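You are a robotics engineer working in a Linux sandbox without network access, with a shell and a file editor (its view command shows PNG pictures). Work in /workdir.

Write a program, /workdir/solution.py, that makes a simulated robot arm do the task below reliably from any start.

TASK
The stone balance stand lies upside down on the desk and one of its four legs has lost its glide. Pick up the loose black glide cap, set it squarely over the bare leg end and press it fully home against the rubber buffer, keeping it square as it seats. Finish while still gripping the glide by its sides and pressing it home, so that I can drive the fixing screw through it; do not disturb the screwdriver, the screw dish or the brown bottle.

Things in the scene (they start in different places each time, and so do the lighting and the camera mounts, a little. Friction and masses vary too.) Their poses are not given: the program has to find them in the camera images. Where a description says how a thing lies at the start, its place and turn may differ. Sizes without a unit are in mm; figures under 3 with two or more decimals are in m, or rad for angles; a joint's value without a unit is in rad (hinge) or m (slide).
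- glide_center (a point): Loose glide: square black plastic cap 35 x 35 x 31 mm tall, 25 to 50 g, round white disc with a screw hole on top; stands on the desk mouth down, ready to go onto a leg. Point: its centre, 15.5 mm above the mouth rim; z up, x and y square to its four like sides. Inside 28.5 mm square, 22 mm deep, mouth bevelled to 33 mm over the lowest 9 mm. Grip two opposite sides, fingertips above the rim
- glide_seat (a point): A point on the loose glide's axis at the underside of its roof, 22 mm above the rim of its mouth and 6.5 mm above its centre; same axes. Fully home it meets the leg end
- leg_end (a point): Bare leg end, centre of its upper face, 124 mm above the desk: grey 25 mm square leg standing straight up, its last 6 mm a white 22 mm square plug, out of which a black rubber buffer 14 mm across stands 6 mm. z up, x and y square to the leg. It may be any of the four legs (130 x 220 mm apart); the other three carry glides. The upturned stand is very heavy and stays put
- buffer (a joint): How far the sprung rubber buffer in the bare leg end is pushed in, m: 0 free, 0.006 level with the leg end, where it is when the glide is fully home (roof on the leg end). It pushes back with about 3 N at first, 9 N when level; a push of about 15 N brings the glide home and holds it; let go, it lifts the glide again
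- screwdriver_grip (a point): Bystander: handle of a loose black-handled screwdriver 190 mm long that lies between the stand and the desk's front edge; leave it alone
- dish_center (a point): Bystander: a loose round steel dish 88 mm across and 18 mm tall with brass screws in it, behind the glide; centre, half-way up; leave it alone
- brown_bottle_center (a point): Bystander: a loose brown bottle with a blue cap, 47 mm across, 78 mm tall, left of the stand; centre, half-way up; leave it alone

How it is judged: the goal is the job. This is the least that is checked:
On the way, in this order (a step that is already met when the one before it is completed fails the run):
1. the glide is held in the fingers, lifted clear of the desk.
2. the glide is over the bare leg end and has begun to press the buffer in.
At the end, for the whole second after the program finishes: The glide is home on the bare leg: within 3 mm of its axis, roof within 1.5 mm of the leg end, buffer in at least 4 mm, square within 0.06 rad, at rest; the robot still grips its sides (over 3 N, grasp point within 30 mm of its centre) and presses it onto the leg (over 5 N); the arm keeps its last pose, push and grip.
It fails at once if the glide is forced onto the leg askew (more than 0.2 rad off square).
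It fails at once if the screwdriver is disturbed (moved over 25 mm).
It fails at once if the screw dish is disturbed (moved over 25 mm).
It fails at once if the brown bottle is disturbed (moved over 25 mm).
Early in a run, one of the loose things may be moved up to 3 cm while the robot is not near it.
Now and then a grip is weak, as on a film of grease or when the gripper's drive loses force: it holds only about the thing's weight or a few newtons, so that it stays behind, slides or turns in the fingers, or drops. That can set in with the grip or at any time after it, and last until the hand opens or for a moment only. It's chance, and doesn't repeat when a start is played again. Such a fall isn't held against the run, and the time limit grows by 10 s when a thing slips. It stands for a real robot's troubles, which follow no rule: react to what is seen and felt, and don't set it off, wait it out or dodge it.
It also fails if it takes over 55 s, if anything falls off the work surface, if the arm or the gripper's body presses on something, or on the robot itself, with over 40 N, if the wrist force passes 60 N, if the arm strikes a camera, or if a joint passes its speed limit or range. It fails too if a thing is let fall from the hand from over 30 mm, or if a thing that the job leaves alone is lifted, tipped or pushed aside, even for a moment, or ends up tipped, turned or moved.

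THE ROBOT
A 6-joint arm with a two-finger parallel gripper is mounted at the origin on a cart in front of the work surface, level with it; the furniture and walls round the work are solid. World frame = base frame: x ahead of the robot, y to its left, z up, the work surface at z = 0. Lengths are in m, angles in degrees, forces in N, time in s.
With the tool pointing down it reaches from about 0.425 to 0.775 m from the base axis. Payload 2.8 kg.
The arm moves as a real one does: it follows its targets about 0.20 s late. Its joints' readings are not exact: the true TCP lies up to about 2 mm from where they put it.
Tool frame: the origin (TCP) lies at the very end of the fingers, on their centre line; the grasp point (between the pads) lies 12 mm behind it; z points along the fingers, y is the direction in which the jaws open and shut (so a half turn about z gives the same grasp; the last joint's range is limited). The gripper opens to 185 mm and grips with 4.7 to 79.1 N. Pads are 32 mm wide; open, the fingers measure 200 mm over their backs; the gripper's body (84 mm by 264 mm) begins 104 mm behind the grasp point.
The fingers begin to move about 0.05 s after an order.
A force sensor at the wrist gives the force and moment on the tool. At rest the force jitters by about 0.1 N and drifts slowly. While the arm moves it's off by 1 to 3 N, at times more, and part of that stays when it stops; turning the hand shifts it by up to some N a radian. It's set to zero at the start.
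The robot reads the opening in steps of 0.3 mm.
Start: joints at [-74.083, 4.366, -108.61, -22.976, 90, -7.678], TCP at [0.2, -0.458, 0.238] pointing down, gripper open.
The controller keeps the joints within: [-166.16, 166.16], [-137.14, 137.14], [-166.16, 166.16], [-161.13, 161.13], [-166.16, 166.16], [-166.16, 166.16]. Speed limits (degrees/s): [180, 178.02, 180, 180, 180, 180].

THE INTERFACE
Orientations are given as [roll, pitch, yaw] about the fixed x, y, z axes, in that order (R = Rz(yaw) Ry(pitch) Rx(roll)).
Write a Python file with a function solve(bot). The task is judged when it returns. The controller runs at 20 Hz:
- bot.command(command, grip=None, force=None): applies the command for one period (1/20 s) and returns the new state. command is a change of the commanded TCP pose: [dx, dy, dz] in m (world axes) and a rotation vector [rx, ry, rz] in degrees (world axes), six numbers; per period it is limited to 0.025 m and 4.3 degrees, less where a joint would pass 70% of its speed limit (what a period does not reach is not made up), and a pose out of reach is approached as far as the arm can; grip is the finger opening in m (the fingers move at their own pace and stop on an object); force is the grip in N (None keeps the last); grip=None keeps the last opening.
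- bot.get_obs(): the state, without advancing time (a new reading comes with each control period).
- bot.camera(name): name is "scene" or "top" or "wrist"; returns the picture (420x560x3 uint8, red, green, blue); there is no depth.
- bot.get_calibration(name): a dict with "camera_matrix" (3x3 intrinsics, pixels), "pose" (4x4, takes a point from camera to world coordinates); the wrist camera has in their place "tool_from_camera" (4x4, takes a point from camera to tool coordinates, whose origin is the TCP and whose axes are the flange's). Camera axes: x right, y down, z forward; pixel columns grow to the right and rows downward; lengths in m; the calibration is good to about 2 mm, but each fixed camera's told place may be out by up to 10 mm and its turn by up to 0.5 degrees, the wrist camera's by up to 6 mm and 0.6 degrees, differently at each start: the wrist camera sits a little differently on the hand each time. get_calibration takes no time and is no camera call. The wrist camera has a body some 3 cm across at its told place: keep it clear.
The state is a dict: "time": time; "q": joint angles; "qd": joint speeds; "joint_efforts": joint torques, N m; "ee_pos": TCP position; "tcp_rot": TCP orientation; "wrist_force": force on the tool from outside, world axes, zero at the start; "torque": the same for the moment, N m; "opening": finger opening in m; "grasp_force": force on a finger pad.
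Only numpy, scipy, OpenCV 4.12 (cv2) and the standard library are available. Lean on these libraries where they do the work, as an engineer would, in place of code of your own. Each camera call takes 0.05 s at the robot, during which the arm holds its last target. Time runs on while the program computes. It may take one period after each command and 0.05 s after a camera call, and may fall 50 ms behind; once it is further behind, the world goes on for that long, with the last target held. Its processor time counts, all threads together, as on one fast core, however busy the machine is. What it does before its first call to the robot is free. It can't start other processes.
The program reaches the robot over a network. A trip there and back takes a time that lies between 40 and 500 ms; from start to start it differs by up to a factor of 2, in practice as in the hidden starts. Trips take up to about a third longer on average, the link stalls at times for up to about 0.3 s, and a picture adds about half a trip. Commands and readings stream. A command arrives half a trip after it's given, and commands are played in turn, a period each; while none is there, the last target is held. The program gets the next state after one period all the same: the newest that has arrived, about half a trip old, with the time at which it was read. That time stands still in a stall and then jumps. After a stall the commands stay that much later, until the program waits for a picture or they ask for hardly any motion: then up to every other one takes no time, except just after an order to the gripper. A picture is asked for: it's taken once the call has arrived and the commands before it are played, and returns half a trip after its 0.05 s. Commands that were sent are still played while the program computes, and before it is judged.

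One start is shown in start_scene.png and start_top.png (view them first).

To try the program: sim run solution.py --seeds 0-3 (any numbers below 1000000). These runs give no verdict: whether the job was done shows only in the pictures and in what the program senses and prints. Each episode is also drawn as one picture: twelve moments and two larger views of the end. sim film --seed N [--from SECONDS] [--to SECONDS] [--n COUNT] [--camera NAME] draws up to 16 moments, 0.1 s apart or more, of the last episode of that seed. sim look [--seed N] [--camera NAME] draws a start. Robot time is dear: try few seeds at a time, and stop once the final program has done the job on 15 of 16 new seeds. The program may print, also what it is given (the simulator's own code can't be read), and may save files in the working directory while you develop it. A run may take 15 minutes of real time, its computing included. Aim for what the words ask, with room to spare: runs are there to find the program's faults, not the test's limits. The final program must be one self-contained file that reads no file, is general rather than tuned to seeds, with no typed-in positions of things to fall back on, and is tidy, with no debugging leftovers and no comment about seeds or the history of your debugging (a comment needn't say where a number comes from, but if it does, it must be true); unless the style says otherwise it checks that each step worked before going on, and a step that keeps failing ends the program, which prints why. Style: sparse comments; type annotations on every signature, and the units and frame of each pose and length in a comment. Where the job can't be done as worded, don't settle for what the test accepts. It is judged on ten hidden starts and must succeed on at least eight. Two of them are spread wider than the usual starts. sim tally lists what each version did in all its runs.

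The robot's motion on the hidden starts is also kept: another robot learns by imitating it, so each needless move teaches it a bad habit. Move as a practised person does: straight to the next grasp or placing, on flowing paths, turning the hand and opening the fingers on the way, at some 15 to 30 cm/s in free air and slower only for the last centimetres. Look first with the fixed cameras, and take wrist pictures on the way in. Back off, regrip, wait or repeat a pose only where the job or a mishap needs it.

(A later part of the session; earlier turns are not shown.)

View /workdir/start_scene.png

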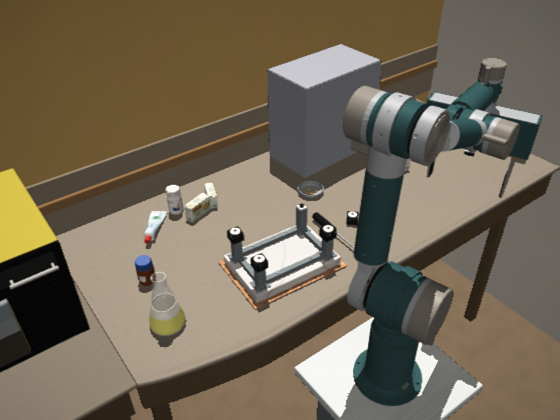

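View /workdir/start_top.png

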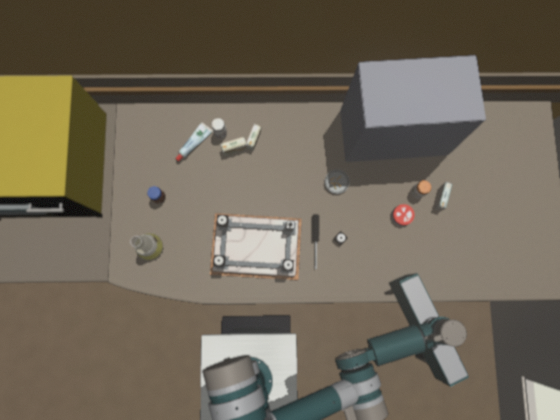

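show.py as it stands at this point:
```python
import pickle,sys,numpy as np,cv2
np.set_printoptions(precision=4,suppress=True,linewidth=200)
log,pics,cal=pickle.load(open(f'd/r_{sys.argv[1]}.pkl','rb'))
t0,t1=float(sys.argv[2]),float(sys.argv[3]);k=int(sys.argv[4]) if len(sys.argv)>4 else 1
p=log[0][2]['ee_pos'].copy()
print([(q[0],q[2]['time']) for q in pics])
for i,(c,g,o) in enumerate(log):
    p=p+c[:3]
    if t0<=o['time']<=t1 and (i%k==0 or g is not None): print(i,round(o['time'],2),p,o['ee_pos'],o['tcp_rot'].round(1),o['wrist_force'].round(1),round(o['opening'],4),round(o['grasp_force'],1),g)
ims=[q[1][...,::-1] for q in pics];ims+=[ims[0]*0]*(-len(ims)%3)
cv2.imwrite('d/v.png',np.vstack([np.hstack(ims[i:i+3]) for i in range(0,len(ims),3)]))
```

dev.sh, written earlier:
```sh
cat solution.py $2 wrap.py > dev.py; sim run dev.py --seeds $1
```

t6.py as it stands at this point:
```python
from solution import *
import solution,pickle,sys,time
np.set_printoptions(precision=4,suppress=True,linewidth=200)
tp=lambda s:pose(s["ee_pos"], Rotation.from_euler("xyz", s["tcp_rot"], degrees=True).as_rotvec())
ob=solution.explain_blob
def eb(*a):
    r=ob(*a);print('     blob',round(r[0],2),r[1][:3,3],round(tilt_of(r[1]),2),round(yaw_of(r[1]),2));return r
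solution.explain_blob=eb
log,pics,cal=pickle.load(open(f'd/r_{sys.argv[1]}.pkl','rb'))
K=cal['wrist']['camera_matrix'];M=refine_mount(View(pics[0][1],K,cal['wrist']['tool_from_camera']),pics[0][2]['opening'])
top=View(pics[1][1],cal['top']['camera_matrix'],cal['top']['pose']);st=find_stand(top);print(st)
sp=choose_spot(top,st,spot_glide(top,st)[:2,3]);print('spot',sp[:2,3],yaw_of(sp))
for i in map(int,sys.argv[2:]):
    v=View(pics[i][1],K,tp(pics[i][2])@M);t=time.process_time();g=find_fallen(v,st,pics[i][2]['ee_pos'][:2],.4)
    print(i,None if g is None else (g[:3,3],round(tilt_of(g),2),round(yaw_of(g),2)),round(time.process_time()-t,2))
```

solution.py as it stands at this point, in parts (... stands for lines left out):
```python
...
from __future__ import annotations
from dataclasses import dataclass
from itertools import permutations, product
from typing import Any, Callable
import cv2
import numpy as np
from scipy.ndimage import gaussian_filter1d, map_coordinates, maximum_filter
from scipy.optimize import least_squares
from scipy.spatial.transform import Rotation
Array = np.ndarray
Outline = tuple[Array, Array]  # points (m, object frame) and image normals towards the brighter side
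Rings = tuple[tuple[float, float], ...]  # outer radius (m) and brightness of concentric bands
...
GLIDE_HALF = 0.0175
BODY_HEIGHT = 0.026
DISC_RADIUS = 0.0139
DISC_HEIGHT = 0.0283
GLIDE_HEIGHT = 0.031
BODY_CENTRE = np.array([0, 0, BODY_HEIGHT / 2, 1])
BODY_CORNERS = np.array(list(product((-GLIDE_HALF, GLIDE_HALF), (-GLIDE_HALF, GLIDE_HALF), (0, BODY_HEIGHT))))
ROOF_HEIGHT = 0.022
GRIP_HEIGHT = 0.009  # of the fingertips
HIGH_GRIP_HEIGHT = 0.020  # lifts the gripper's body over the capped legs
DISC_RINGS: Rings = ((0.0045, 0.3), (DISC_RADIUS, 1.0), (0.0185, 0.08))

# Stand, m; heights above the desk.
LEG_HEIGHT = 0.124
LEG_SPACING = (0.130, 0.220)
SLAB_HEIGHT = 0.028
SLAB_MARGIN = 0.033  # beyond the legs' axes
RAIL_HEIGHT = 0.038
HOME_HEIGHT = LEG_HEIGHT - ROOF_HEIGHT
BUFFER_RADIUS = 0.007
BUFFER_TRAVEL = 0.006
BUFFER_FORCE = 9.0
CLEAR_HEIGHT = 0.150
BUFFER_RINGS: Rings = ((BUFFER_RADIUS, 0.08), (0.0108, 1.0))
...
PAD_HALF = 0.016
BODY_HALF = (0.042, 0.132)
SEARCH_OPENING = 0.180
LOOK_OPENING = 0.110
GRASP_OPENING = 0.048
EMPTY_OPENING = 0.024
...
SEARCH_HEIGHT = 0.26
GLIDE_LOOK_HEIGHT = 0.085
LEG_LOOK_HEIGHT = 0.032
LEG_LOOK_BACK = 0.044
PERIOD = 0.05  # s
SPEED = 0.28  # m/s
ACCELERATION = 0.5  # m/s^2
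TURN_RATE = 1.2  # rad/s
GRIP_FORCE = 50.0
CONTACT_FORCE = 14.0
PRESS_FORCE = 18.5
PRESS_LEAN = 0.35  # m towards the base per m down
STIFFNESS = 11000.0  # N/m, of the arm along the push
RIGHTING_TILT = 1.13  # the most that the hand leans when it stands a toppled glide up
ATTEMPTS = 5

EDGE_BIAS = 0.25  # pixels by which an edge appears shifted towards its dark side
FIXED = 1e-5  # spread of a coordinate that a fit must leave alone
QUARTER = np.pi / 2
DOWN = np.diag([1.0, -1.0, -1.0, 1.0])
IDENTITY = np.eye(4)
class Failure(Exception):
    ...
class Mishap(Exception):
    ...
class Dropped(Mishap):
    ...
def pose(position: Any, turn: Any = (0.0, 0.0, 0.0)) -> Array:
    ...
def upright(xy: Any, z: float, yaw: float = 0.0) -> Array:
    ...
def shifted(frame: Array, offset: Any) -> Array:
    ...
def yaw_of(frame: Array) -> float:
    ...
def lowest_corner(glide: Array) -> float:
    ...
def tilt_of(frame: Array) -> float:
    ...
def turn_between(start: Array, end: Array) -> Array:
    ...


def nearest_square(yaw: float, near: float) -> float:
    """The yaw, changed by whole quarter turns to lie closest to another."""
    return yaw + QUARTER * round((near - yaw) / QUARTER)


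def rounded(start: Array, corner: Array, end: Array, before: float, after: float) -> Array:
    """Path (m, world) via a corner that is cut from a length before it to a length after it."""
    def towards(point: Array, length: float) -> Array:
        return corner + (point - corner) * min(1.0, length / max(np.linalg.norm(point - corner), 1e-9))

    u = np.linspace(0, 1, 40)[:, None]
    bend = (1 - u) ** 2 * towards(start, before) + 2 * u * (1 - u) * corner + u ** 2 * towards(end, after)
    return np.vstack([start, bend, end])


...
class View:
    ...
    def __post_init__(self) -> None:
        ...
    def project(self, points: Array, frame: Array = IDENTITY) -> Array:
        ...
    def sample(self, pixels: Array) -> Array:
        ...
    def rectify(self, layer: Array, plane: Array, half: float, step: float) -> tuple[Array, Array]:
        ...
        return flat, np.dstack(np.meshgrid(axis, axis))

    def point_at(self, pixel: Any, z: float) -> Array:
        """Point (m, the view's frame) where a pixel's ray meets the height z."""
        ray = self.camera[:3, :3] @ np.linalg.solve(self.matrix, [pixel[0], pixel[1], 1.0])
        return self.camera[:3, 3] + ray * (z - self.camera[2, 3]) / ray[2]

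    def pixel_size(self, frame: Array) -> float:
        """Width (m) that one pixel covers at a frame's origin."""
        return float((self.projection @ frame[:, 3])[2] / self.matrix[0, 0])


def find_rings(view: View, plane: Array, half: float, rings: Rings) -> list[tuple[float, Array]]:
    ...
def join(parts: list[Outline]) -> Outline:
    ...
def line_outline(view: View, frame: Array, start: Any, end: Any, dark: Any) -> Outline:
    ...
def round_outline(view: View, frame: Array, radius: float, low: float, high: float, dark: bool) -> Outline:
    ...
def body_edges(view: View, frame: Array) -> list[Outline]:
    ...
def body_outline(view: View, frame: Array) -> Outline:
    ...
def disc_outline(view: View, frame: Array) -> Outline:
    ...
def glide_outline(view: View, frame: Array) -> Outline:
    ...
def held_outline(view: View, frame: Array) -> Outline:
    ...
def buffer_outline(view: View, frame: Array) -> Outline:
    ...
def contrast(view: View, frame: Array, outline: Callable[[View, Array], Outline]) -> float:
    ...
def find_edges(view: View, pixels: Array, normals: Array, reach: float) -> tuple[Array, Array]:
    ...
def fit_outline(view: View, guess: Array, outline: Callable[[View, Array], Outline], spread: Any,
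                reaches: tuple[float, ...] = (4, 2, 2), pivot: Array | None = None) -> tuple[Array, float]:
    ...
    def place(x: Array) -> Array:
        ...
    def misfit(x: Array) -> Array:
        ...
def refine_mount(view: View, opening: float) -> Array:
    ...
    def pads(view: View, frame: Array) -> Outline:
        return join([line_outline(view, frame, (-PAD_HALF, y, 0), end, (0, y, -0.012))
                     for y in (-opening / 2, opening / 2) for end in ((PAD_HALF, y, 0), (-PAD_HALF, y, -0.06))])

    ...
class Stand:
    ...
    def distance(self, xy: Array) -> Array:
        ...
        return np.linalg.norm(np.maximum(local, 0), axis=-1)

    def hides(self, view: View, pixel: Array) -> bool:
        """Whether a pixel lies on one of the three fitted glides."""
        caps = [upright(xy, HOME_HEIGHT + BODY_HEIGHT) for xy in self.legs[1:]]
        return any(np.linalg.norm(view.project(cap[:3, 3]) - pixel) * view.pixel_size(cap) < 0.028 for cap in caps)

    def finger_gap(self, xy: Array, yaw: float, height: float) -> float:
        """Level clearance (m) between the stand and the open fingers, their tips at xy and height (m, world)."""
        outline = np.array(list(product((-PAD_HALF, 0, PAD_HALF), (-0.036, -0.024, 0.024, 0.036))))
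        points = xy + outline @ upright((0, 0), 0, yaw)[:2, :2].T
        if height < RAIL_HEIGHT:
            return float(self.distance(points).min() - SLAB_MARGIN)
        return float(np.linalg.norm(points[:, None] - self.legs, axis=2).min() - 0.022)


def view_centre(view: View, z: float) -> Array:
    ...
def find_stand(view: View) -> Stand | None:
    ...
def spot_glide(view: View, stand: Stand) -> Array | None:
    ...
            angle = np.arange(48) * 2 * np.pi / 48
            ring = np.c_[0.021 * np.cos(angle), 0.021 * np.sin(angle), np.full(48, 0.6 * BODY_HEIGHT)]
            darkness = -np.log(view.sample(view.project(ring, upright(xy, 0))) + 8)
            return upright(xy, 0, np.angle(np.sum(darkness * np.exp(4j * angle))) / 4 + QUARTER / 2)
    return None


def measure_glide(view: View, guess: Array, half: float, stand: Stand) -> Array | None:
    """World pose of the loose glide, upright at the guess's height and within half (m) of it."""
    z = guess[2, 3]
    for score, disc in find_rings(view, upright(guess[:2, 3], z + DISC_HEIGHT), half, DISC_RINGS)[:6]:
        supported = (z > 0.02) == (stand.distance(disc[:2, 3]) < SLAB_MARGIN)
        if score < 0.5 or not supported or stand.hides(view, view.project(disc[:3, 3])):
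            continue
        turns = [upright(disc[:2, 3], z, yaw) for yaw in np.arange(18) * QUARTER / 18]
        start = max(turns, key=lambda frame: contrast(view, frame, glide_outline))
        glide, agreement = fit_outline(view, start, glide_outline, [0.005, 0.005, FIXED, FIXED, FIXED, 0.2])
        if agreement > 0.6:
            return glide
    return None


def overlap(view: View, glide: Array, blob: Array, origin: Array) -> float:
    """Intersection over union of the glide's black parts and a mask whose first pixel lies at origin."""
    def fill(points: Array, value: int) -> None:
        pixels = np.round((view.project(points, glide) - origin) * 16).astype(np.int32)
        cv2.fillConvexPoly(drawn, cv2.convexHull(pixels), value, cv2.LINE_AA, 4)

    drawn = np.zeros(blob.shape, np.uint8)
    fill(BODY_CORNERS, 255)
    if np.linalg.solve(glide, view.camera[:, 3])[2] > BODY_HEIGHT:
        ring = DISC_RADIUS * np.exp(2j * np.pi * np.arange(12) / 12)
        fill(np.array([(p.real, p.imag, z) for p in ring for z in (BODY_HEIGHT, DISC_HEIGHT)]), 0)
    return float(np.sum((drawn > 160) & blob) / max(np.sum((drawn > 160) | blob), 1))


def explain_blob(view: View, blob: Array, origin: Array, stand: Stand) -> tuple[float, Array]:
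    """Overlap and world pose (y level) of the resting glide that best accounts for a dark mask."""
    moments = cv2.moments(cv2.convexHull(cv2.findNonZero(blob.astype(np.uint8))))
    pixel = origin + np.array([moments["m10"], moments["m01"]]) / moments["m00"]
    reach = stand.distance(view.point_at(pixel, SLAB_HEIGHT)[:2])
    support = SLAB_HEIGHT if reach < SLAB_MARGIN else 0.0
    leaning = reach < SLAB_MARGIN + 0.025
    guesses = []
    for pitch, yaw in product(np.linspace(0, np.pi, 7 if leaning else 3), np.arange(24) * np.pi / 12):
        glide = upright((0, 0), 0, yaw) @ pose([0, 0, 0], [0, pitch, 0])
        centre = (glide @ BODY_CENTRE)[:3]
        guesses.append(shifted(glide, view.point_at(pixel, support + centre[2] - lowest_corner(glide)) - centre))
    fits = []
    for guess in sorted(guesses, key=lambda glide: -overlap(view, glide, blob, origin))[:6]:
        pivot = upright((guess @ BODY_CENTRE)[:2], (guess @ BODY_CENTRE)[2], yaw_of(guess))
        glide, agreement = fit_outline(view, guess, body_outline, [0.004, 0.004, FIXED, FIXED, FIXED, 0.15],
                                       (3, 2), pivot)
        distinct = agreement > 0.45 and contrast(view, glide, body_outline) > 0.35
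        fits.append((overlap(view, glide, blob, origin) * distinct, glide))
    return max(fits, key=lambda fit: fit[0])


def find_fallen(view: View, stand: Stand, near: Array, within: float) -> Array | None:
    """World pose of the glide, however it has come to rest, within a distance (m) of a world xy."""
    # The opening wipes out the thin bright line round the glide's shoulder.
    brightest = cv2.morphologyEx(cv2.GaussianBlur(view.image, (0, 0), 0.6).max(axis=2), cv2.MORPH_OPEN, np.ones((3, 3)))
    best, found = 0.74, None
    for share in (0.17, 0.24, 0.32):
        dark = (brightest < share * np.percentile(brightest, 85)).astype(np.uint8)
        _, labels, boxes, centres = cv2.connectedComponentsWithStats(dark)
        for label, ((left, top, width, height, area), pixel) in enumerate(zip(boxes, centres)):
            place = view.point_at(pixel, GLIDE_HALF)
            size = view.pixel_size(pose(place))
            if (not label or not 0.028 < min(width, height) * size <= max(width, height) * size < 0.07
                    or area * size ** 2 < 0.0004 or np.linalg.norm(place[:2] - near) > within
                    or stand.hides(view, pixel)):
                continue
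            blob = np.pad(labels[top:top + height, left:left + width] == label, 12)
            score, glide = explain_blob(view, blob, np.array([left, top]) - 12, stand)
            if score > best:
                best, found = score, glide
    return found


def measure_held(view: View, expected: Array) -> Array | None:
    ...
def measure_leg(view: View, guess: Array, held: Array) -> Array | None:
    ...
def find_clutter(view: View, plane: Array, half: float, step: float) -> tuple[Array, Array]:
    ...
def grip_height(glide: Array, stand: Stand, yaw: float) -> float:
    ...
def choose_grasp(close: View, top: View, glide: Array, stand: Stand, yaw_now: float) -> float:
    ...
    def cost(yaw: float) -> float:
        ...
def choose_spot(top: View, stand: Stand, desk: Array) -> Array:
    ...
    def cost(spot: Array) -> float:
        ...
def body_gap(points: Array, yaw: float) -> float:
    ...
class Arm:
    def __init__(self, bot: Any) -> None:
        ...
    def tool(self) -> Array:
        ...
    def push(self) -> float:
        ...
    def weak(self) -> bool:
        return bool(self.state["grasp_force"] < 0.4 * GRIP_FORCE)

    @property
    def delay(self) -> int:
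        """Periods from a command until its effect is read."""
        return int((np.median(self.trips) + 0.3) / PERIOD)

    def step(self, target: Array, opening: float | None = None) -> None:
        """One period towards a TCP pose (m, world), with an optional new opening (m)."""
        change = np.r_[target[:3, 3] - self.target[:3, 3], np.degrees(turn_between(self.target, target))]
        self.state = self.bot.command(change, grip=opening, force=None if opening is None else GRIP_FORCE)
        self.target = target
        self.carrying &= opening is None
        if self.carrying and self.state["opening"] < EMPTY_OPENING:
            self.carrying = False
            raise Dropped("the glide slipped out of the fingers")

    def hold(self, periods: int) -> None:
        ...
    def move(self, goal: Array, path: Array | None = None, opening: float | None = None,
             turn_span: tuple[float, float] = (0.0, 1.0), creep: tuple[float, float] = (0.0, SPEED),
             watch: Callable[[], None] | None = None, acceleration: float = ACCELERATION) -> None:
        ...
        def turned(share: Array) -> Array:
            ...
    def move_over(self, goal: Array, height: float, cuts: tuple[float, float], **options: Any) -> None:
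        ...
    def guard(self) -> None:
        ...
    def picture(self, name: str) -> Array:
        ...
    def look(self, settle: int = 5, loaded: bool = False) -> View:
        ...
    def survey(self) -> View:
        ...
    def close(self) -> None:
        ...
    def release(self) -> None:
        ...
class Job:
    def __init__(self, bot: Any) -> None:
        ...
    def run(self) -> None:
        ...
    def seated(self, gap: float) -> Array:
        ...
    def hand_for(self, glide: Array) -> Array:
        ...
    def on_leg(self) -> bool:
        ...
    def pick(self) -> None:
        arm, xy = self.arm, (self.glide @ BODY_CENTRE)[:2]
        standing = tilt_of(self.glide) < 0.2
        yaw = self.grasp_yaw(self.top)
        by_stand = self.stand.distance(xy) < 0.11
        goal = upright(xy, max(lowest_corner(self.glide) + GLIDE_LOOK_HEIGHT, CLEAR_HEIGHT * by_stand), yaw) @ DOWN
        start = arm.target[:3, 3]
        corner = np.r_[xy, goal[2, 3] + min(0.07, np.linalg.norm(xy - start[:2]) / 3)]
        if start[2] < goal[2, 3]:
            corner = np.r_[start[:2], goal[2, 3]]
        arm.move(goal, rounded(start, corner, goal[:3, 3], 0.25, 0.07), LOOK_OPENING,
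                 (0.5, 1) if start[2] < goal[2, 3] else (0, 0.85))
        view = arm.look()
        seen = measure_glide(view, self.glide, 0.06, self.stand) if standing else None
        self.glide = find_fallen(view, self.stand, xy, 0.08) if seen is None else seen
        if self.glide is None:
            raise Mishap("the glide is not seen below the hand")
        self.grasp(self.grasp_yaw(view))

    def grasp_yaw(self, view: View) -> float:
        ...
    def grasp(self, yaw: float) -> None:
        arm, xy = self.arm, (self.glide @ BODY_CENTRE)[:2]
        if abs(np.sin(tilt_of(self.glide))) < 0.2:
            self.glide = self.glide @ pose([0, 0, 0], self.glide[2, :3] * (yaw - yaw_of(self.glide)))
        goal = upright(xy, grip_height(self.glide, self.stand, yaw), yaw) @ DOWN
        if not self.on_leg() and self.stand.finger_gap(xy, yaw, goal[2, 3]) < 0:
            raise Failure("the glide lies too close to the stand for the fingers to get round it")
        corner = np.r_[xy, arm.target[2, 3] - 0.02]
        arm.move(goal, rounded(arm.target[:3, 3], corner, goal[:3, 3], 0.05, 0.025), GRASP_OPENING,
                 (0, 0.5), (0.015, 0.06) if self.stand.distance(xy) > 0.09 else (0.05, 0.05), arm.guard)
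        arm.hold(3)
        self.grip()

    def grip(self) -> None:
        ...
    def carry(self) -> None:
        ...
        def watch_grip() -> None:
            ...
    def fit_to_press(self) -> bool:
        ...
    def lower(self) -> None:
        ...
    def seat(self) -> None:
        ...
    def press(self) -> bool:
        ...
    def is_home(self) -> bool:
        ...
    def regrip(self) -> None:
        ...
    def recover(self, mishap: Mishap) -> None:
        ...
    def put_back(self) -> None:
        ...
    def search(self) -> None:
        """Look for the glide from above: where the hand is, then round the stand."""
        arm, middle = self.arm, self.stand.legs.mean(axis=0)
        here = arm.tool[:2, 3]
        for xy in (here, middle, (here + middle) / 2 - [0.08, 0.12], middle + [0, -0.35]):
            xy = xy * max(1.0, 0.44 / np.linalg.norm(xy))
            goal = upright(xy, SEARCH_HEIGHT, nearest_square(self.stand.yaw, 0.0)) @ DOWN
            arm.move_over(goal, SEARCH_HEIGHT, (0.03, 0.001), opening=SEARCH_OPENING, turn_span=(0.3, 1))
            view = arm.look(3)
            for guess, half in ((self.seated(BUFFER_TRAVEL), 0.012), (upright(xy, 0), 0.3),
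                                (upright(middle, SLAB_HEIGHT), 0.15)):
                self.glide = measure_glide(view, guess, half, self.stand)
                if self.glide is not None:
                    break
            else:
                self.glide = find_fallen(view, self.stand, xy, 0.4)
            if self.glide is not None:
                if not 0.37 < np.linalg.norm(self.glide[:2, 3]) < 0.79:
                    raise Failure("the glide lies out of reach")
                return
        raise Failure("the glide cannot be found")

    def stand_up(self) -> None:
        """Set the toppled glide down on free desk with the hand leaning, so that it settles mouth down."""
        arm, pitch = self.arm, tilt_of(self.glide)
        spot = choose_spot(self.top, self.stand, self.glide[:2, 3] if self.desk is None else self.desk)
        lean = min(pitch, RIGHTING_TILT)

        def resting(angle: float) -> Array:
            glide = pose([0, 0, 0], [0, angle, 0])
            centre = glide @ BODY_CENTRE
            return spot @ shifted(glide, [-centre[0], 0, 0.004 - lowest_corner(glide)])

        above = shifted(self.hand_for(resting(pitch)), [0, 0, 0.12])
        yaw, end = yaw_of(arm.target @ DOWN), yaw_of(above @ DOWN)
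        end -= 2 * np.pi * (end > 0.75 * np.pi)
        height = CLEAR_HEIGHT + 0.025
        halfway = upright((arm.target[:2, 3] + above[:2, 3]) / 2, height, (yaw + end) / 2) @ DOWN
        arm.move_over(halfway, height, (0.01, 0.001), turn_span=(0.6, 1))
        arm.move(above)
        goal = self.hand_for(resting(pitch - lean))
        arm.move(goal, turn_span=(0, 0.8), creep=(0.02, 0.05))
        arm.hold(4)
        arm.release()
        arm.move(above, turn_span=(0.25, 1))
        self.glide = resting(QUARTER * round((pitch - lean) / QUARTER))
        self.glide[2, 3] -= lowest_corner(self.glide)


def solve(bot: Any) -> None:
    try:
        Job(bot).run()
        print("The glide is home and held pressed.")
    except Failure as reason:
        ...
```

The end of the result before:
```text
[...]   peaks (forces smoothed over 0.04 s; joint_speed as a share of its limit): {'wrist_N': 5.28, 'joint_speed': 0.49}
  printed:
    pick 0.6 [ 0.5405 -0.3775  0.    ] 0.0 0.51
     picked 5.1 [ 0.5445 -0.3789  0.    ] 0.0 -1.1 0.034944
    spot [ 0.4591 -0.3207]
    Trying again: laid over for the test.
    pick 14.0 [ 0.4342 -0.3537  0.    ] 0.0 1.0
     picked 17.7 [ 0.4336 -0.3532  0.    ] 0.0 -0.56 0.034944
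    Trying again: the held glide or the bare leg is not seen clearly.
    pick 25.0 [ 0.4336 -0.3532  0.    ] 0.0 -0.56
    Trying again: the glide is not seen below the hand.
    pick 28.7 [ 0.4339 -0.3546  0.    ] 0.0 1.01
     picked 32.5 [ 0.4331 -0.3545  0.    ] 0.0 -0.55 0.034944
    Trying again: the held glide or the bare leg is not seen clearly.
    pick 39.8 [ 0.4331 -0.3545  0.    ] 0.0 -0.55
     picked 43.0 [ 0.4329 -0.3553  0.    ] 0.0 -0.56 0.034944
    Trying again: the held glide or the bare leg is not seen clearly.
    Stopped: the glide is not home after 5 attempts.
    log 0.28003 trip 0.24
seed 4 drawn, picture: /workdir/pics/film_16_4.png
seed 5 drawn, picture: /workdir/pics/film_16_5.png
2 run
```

```bash
cd /workdir; python3 show.py 0.28003 0 0; sim film --seed 4 --from 18 --to 26 --n 12
```

View /workdir/d/v.png

```text
[('wrist', 0.2583), ('top', 0.625), ('wrist', 3.475), ('wrist', 13.9917), ('wrist', 16.0917), ('wrist', 20.3083), ('wrist', 21.575), ('wrist', 26.5917), ('wrist', 28.7), ('wrist', 30.8), ('wrist', 35.0667), ('wrist', 36.3417), ('wrist', 41.3583), ('wrist', 45.5667), ('wrist', 46.8333)]
picture: /workdir/pics/part_0_4.png
```

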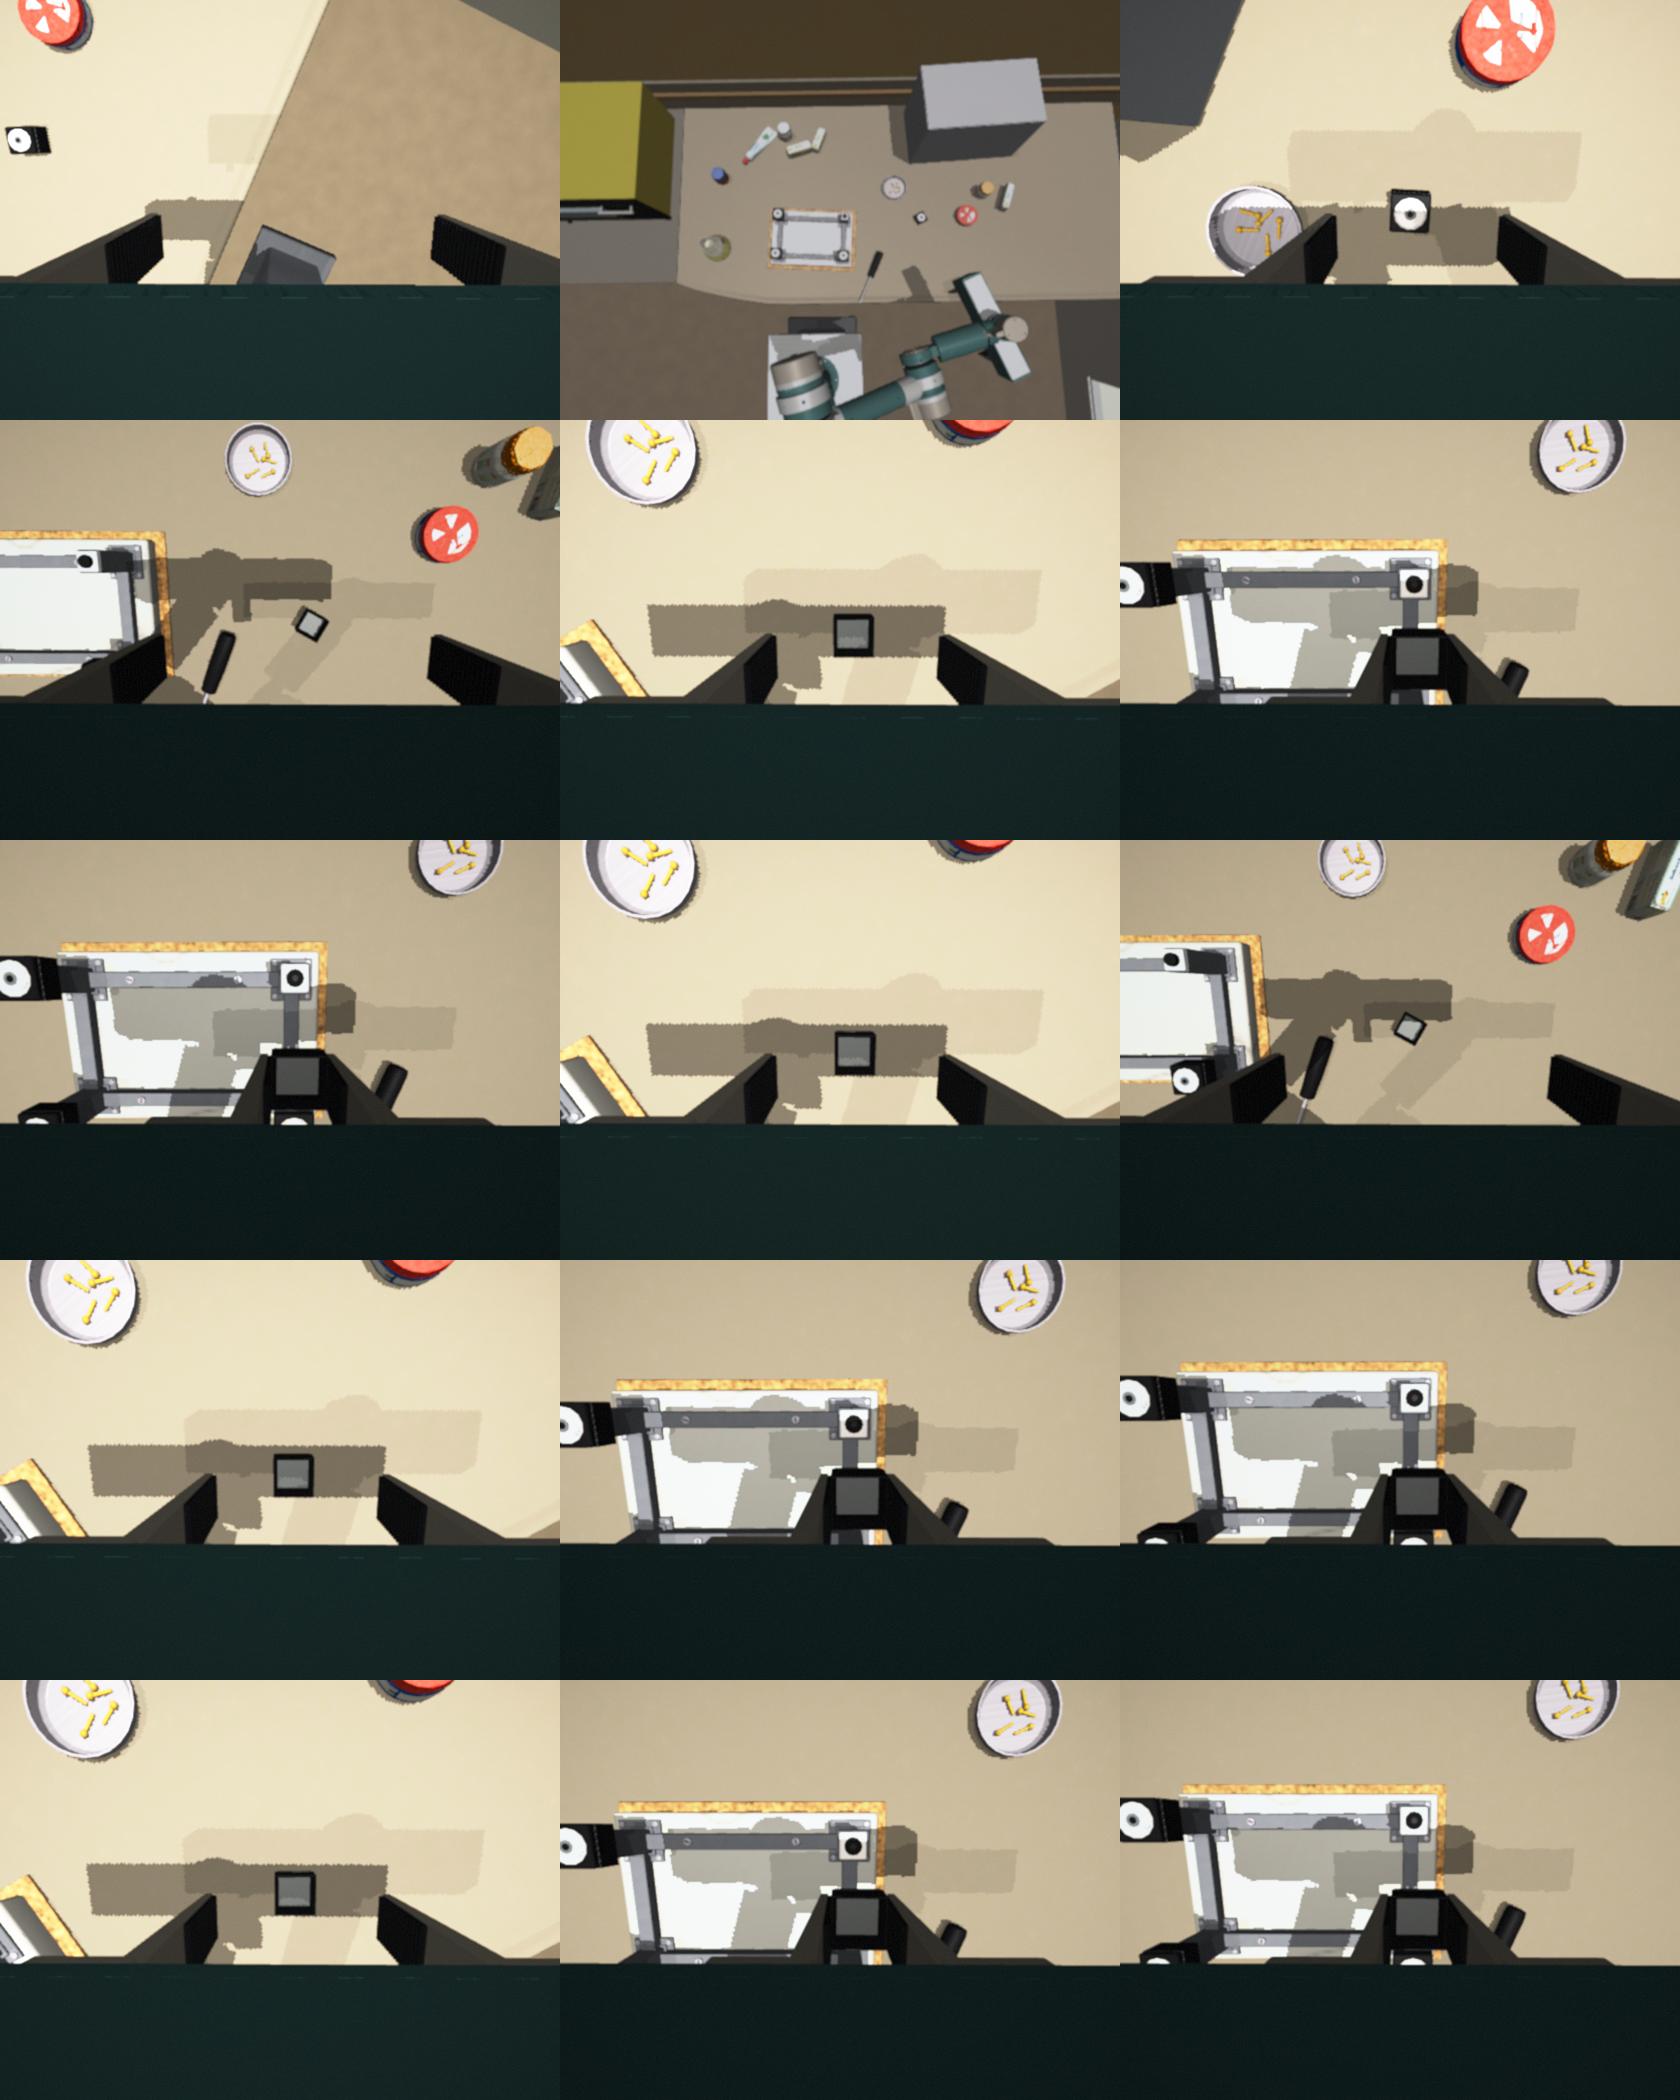

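View /workdir/pics/part_0_4.png

```bash
cd /workdir; python3 - <<'E'
s=open('solution.py').read()
def rep(a,b):
    global s
    assert s.count(a)==1,a
    s=s.replace(a,b)
rep("ROOF_HEIGHT = 0.022\n","ROOF_HEIGHT = 0.022\nROOF_HALF = 0.014\n")
rep('''def measure_glide''','''def shows_hole(view: View, glide: Array) -> bool:
    """Whether the screw hole is seen in the disc; the pale inside of an upturned glide has none."""
    ring = [(0.009 * np.cos(a), 0.009 * np.sin(a), GLIDE_HEIGHT) for a in np.arange(8) * np.pi / 4]
    grey = view.sample(view.project(np.array([(0, 0, GLIDE_HEIGHT), *ring]), glide))
    return bool(grey[0] < 0.8 * np.median(grey[1:]))


def measure_glide''')
rep("        if agreement > 0.6:\n","        if agreement > 0.6 and shows_hole(view, glide):\n")
rep('''    if np.linalg.solve(glide, view.camera[:, 3])[2] > BODY_HEIGHT:
''','''    eye = np.linalg.solve(glide, view.camera[:, 3])[:3]
    if eye[2] < -np.abs(eye[:2]).max():
        hidden = eye[:2] / eye[2] * (ROOF_HEIGHT - GRIP_HEIGHT)
        low, high = -ROOF_HALF + np.maximum(hidden, 0), ROOF_HALF + np.minimum(hidden, 0)
        fill(np.array(list(product(*zip(low, high), [ROOF_HEIGHT]))), 0)
    elif eye[2] > BODY_HEIGHT:
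''')
rep("(ROOF_HEIGHT - GRIP_HEIGHT)","ROOF_HEIGHT * 0.6")
rep('''        guesses.append(shifted(glide, view.point_at(pixel, support + centre[2] - lowest_corner(glide)) - centre))
''','''        glide = shifted(glide, view.point_at(pixel, support + centre[2] - lowest_corner(glide)) - centre)
        if pitch > 0.6 or shows_hole(view, glide):
            guesses.append(glide)
''')
rep("best, found = 0.74, None","best, found = 0.62, None")
rep("(-PAD_HALF, y, -0.06)","(-PAD_HALF, y, -0.05)")
open('solution.py','w').write(s)
E
python3 t6.py 0.28003 2 3 4 7 8; python3 t6.py 0.30435 2 3 4 5;python3 t6.py 0.28604 2 3 4
```

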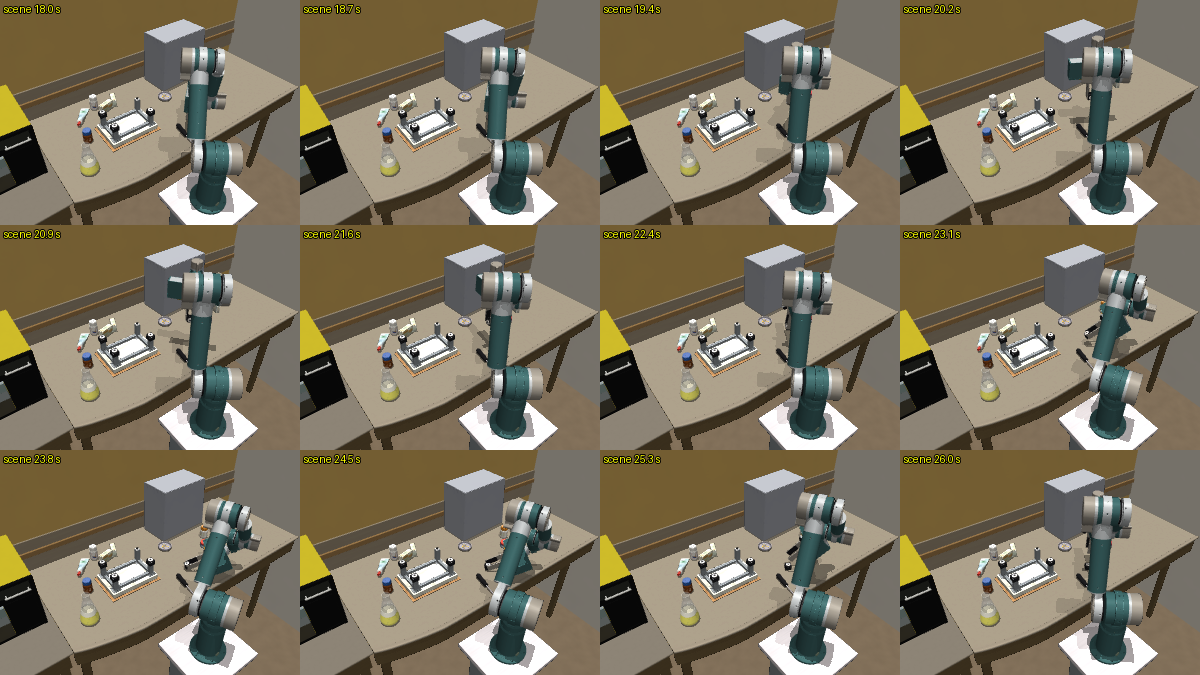

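```text
Stand(legs=array([[ 0.5337, -0.1083],
       [ 0.5465,  0.1113],
       [ 0.4039, -0.1007],
       [ 0.4168,  0.1189]]), yaw=-0.058624997464207185)
spot [ 0.4591 -0.3207] 0.9611095545248111
     blob 0.0 [ 0.5827 -0.3035  0.0175] 1.57 0.13
     blob 0.74 [ 0.4425 -0.3856  0.0175] 1.57 -2.6
     blob 0.7 [ 0.5446 -0.3789 -0.    ] 0.0 0.47
2 (array([ 0.4425, -0.3856,  0.0175]), 1.57, -2.6) 0.16
     blob 0.51 [ 0.5329 -0.098   0.0587] 2.09 -1.69
     blob 0.58 [ 0.4348 -0.3537  0.031 ] 3.14 1.01
3 None 0.1
     blob 0.61 [ 0.4345 -0.3538  0.031 ] 3.14 1.01
     blob 0.75 [ 0.4345 -0.3538  0.031 ] 3.14 1.01
     blob 0.81 [ 0.4345 -0.3538  0.031 ] 3.14 1.01
4 (array([ 0.4345, -0.3538,  0.031 ]), 3.14, 1.01) 0.13
     blob 0.63 [ 0.4341 -0.3548  0.031 ] 3.14 1.02
     blob 0.73 [ 0.4341 -0.3548  0.031 ] 3.14 1.02
     blob 0.77 [ 0.4341 -0.3548  0.031 ] 3.14 1.01
7 (array([ 0.4341, -0.3548,  0.031 ]), 3.14, 1.01) 0.13
     blob 0.69 [ 0.5492 -0.0981  0.0455] 1.57 3.03
     blob 0.62 [ 0.4345 -0.3549  0.031 ] 3.14 1.01
8 (array([ 0.5492, -0.0981,  0.0455]), 1.57, 3.03) 0.1
Stand(legs=array([[ 0.6356, -0.0722],
       [ 0.6424,  0.1477],
       [ 0.5057, -0.0682],
       [ 0.5124,  0.1517]]), yaw=-0.03087860773672788)
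spot [ 0.4535 -0.2931] 0.9970315282707689
     blob 0.0 [ 0.5451 -0.2523  0.0175] 1.57 0.18
     blob 0.68 [ 0.4096 -0.3455  0.0175] 1.57 2.72
     blob 0.64 [ 0.514  -0.3293  0.    ] 0.0 0.51
     blob 0.74 [ 0.7482 -0.3655  0.0175] 1.57 0.11
     blob 0.77 [ 0.514  -0.3293  0.    ] 0.0 0.52
2 (array([ 0.514 , -0.3293,  0.    ]), 0.0, 0.52) 0.24
     blob 0.55 [ 0.6637 -0.067   0.0455] 1.57 2.87
     blob 0.5 [ 0.4595 -0.2916  0.0175] 1.57 -2.42
     blob 0.81 [ 0.4588 -0.2908  0.0175] 1.57 -2.34
3 (array([ 0.4588, -0.2908,  0.0175]), 1.57, -2.34) 0.15
     blob 0.0 [ 0.3659 -0.2838  0.0175] 1.57 1.9
     blob 0.68 [ 0.4946 -0.3846  0.0175] 1.57 -1.71
     blob 0.87 [ 0.46   -0.2915  0.0175] 1.57 -2.41
4 (array([ 0.46  , -0.2915,  0.0175]), 1.57, -2.41) 0.14
     blob 0.0 [ 0.4571 -0.2086  0.0175] 1.57 0.65
     blob 0.0 [ 0.3716 -0.341   0.0175] 1.57 -1.79
     blob 0.58 [ 0.4518 -0.295   0.    ] 0.0 1.03
     blob 0.73 [ 0.4518 -0.295  -0.    ] 0.0 1.03
5 (array([ 0.4518, -0.295 , -0.    ]), 0.0, 1.03) 0.19
Stand(legs=array([[ 0.5486, -0.0152],
       [ 0.4991,  0.1992],
       [ 0.6752,  0.014 ],
       [ 0.6258,  0.2284]]), yaw=-2.915018053039578)
spot [ 0.5609 -0.2642] 1.1306336545421283
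     blob 0.58 [ 0.6183 -0.2522 -0.    ] 0.0 1.1
     blob 0.73 [ 0.6183 -0.2522 -0.    ] 0.0 1.1
2 (array([ 0.6183, -0.2522, -0.    ]), 0.0, 1.1) 0.1
3 None 0.02
     blob 0.59 [ 0.5406 -0.1     0.    ] 0.0 -0.22
     blob 0.76 [ 0.5405 -0.1     0.    ] 0.0 1.35
4 (array([ 0.5405, -0.1   ,  0.    ]), 0.0, 1.35) 0.1
```

```bash
cd /workdir; python3 - <<'E'
s=open('solution.py').read()
def rep(a,b):
    global s
    assert s.count(a)==1,a
    s=s.replace(a,b)
a=s.index("    def hides");b=s.index("    def finger_gap")
s=s[:a]+'''    def blocks(self) -> list[Array]:
        """Corners (m, world) of boxes round the four legs and the three fitted glides."""
        legs = [box(upright(xy, 0, self.yaw), 0.014, 0.014, RAIL_HEIGHT, LEG_HEIGHT) for xy in self.legs]
        return legs + [box(upright(xy, HOME_HEIGHT, self.yaw), 0.026, 0.026, 0, GLIDE_HEIGHT) for xy in self.legs[1:]]

'''+s[b:]
rep('''def rounded''','''def box(frame: Array, half_x: float, half_y: float, low: float, high: float) -> Array:
    """Corners (m, parent frame) of a box on a frame's z axis."""
    return np.array(list(product((-half_x, half_x), (-half_y, half_y), (low, high), [1.0]))) @ frame[:3].T


def rounded''')
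rep('''    def pixel_size''','''    def covered(self, pixel: Array, blocks: list[Array]) -> bool:
        """Whether a pixel lies on any of the boxes given by their corners (m, the view's frame)."""
        hulls = (cv2.convexHull(self.project(corners).astype(np.float32)) for corners in blocks)
        return any(cv2.pointPolygonTest(hull, (float(pixel[0]), float(pixel[1])), False) > 0 for hull in hulls)

    def pixel_size''')
rep("stand.hides(view, view.project(disc[:3, 3]))","view.covered(view.project(disc[:3, 3]), stand.blocks()[4:])")
rep("or stand.hides(view, pixel)):","or view.covered(pixel, blocks)):")
rep('''def find_fallen(view: View, stand: Stand, near: Array, within: float) -> Array | None:
    """World pose of the glide, however it has come to rest, within a distance (m) of a world xy."""
''','''def find_fallen(view: View, stand: Stand, fingers: list[Array], near: Array, within: float) -> Array | None:
    """World pose of the glide, however it has come to rest, within a distance (m) of a world xy."""
    blocks = stand.blocks() + fingers
''')
rep("best, found = 0.62, None\n    for share in (0.17, 0.24, 0.32):","best, found = 0.6, None\n    for share in (0.2, 0.3, 0.42):")
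rep("""        distinct = agreement > 0.45 and contrast(view, glide, body_outline) > 0.35
""","""        distinct = agreement > 0.45 and all(np.median(find_edges(view, view.project(p, glide), n, 2.5)[1])
                                            for p, n in body_edges(view, glide))
""")
rep("find_fallen(view, self.stand, xy, 0.08)","find_fallen(view, self.stand, arm.fingers(), xy, 0.08)")
rep("find_fallen(view, self.stand, xy, 0.4)","find_fallen(view, self.stand, arm.fingers(), xy, 0.4)")
rep('''    def step(self''','''    def fingers(self) -> list[Array]:
        """Corners (m, world) of boxes round the two fingers."""
        offset = self.state["opening"] / 2 + 0.008
        return [box(self.tool @ pose([0, y, 0]), PAD_HALF, 0.01, -0.1, 0) for y in (-offset, offset)]

    def step(self''')
rep('''        corner = np.r_[xy, arm.target[2, 3] - 0.02]
''','''        if tilt_of(self.glide) > np.pi - 0.2 and self.stand.distance(xy) > 0.19:
            goal = upright(xy, goal[2, 3], yaw) @ pose([0, 0, 0], [0, UPTURNED_TILT, 0]) @ DOWN
        corner = np.r_[xy, arm.target[2, 3] - 0.02]
''')
rep("ATTEMPTS = 5","UPTURNED_TILT = 0.4  # it leans the other way to pick up a glide that lies mouth up\nATTEMPTS = 6")
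a=s.index("    def stand_up");b=s.index("def solve")
s=s[:a]+'''    def stand_up(self) -> None:
        """Set the toppled glide down on free desk with the hand leaning, so that it rolls towards mouth down."""
        arm = self.arm
        pitch = tilt_of(self.glide) - tilt_of(arm.target @ DOWN)  # the glide's, with the hand plumb
        final = max(0.0, pitch - RIGHTING_TILT)
        spot = choose_spot(self.top, self.stand, self.glide[:2, 3] if self.desk is None else self.desk)

        def resting(angle: float, gap: float = 0.003) -> Array:
            glide = pose([0, 0, 0], [0, angle, 0])
            return spot @ shifted(glide, [-(glide @ BODY_CENTRE)[0], 0, gap - lowest_corner(glide)])

        above = self.hand_for(resting(pitch, 0.1))
        start_yaw, end_yaw = yaw_of(arm.target @ DOWN), yaw_of(above @ DOWN)
        end_yaw -= 2 * np.pi * (end_yaw > 0.75 * np.pi)
        height = CLEAR_HEIGHT + 0.025 if self.stand.distance(self.glide[:2, 3]) < 0.17 else above[2, 3]
        if abs(end_yaw - start_yaw) > 0.9 * np.pi:
            # Turn in two goes, since the short way round would cross the last joint's limit.
            arm.move(upright(arm.target[:2, 3], height, (start_yaw + end_yaw) / 2) @ DOWN, turn_span=(0.7, 1))
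        arm.move_over(above, height, (0.01, 0.03), turn_span=(0.45, 1))
        arm.move(self.hand_for(resting(final)), turn_span=(0, 0.8), creep=(0.02, 0.05))
        arm.hold(4)
        arm.release()
        arm.move(above, turn_span=(0.25, 1))
        self.glide = resting(QUARTER * round(final / QUARTER), 0.0)


'''+s[b:]
open('solution.py','w').write(s)
t=open('t6.py').read()
t=t.replace("find_fallen(v,st,","find_fallen(v,st,[box(tp(pics[i][2])@pose([0,y*(pics[i][2]['opening']/2+.008),0]),.016,.01,-.1,0) for y in(-1,1)],")
open('t6.py','w').write(t)
E
(python3 t6.py 0.28003 2 3 4 7 8; python3 t6.py 0.30435 2 3 4 5;python3 t6.py 0.28604 2 3 4; python3 t6.py 0.29112 2 3) | grep -v '^  *\[' | grep -v 'blob 0.0 '; sh dev.sh 5 i2.py
```

```text
Stand(legs=array([[ 0.5337, -0.1083],
spot [ 0.4591 -0.3207] 0.9611095545248111
     blob 0.61 [ 0.5446 -0.3789 -0.    ] 0.0 0.47
     blob 0.83 [ 0.5446 -0.3789 -0.    ] 0.0 0.47
2 (array([ 0.5446, -0.3789, -0.    ]), 0.0, 0.47) 0.12
     blob 0.57 [ 0.4348 -0.3537  0.031 ] 3.14 1.01
     blob 0.7 [ 0.4348 -0.3537  0.031 ] 3.14 1.01
3 (array([ 0.4348, -0.3537,  0.031 ]), 3.14, 1.01) 0.18
     blob 0.69 [ 0.4345 -0.3538  0.031 ] 3.14 1.01
     blob 0.8 [ 0.4345 -0.3538  0.031 ] 3.14 1.01
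     blob 0.83 [ 0.4345 -0.3538  0.031 ] 3.14 1.01
4 (array([ 0.4345, -0.3538,  0.031 ]), 3.14, 1.01) 0.13
     blob 0.67 [ 0.4341 -0.3548  0.031 ] 3.14 1.01
     blob 0.77 [ 0.4341 -0.3548  0.031 ] 3.14 1.02
     blob 0.82 [ 0.4341 -0.3548  0.031 ] 3.14 1.01
7 (array([ 0.4341, -0.3548,  0.031 ]), 3.14, 1.01) 0.13
     blob 0.59 [ 0.4345 -0.3549  0.031 ] 3.14 1.01
     blob 0.68 [ 0.4345 -0.3549  0.031 ] 3.14 1.01
8 (array([ 0.4345, -0.3549,  0.031 ]), 3.14, 1.01) 0.21
Stand(legs=array([[ 0.6356, -0.0722],
spot [ 0.4535 -0.2931] 0.9970315282707689
     blob 0.74 [ 0.514  -0.3293  0.    ] 0.0 0.51
     blob 0.91 [ 0.514  -0.3293  0.    ] 0.0 0.51
2 (array([ 0.514 , -0.3293,  0.    ]), 0.0, 0.51) 0.14
     blob 0.8 [ 0.4588 -0.2908  0.0175] 1.57 -2.34
     blob 0.9 [ 0.4594 -0.2915  0.0175] 1.57 -2.41
3 (array([ 0.4594, -0.2915,  0.0175]), 1.57, -2.41) 0.1
     blob 0.86 [ 0.4595 -0.2912  0.0175] 1.57 -2.36
     blob 0.93 [ 0.4599 -0.2914  0.0175] 1.57 -2.39
4 (array([ 0.4599, -0.2914,  0.0175]), 1.57, -2.39) 0.1
     blob 0.7 [ 0.4518 -0.295   0.    ] 0.0 1.03
     blob 0.87 [ 0.4518 -0.295   0.    ] 0.0 1.03
5 (array([ 0.4518, -0.295 ,  0.    ]), 0.0, 1.03) 0.1
Stand(legs=array([[ 0.5486, -0.0152],
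spot [ 0.5609 -0.2642] 1.1306336545421283
     blob 0.72 [ 0.6183 -0.2523 -0.    ] 0.0 1.1
     blob 0.8 [ 0.6183 -0.2523 -0.    ] 0.0 1.1
2 (array([ 0.6183, -0.2523, -0.    ]), 0.0, 1.1) 0.11
     blob 0.68 [ 0.5401 -0.0993  0.    ] 0.0 -0.22
3 (array([ 0.5401, -0.0993,  0.    ]), 0.0, -0.22) 0.05
     blob 0.51 [ 0.5405 -0.1     0.    ] 0.0 1.35
     blob 0.73 [ 0.5405 -0.1     0.    ] 0.0 -0.22
     blob 0.82 [ 0.5405 -0.1     0.    ] 0.0 1.35
4 (array([ 0.5405, -0.1   ,  0.    ]), 0.0, 1.35) 0.14
Stand(legs=array([[ 0.4914,  0.0731],
spot [ 0.4579 -0.3223] 0.9574926772148248
     blob 0.62 [ 0.578 -0.278  0.   ] 0.0 -0.15
2 (array([ 0.578, -0.278,  0.   ]), 0.0, -0.15) 0.05
     blob 0.53 [ 0.3135 -0.0646  0.    ] 0.0 0.08
     blob 0.64 [ 0.3134 -0.0645  0.    ] 0.0 0.08
     blob 0.74 [ 0.3134 -0.0645  0.    ] 0.0 0.06
3 (array([ 0.3134, -0.0645,  0.    ]), 0.0, 0.06) 0.27
seed 5: ran (38.37 s, 0.63 s of it while the program computed)
  peaks (forces smoothed over 0.04 s; joint_speed as a share of its limit): {'wrist_N': 19.13, 'joint_speed': 0.5}
  printed:
    pick 0.6 [ 0.5405 -0.3775  0.    ] 0.0 0.51
     picked 5.1 [ 0.5446 -0.379   0.    ] 0.0 -1.1 0.034944
    spot [ 0.4591 -0.3207]
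    Trying again: laid over for the test.
    pick 14.0 [ 0.4667 -0.3105  0.0175] 1.57 -2.19
     picked 18.4 [ 0.4667 -0.3111  0.0175] 1.57 -2.16 0.034944
    The glide lies toppled; standing it up.
    pick 25.9 [ 0.4591 -0.3207  0.    ] 0.0 0.96
     picked 28.8 [ 0.4574 -0.3246  0.    ] 0.0 -2.15 0.034944
    Push 16.6 N, grip 50 N, 0.7 mm off the axis, -0.5 mm from home, 0.008 rad off square.
    The glide is home and held pressed.
    log 0.28003 trip 0.24
seed 5 drawn, picture: /workdir/pics/film_17_5.png
1 run
```

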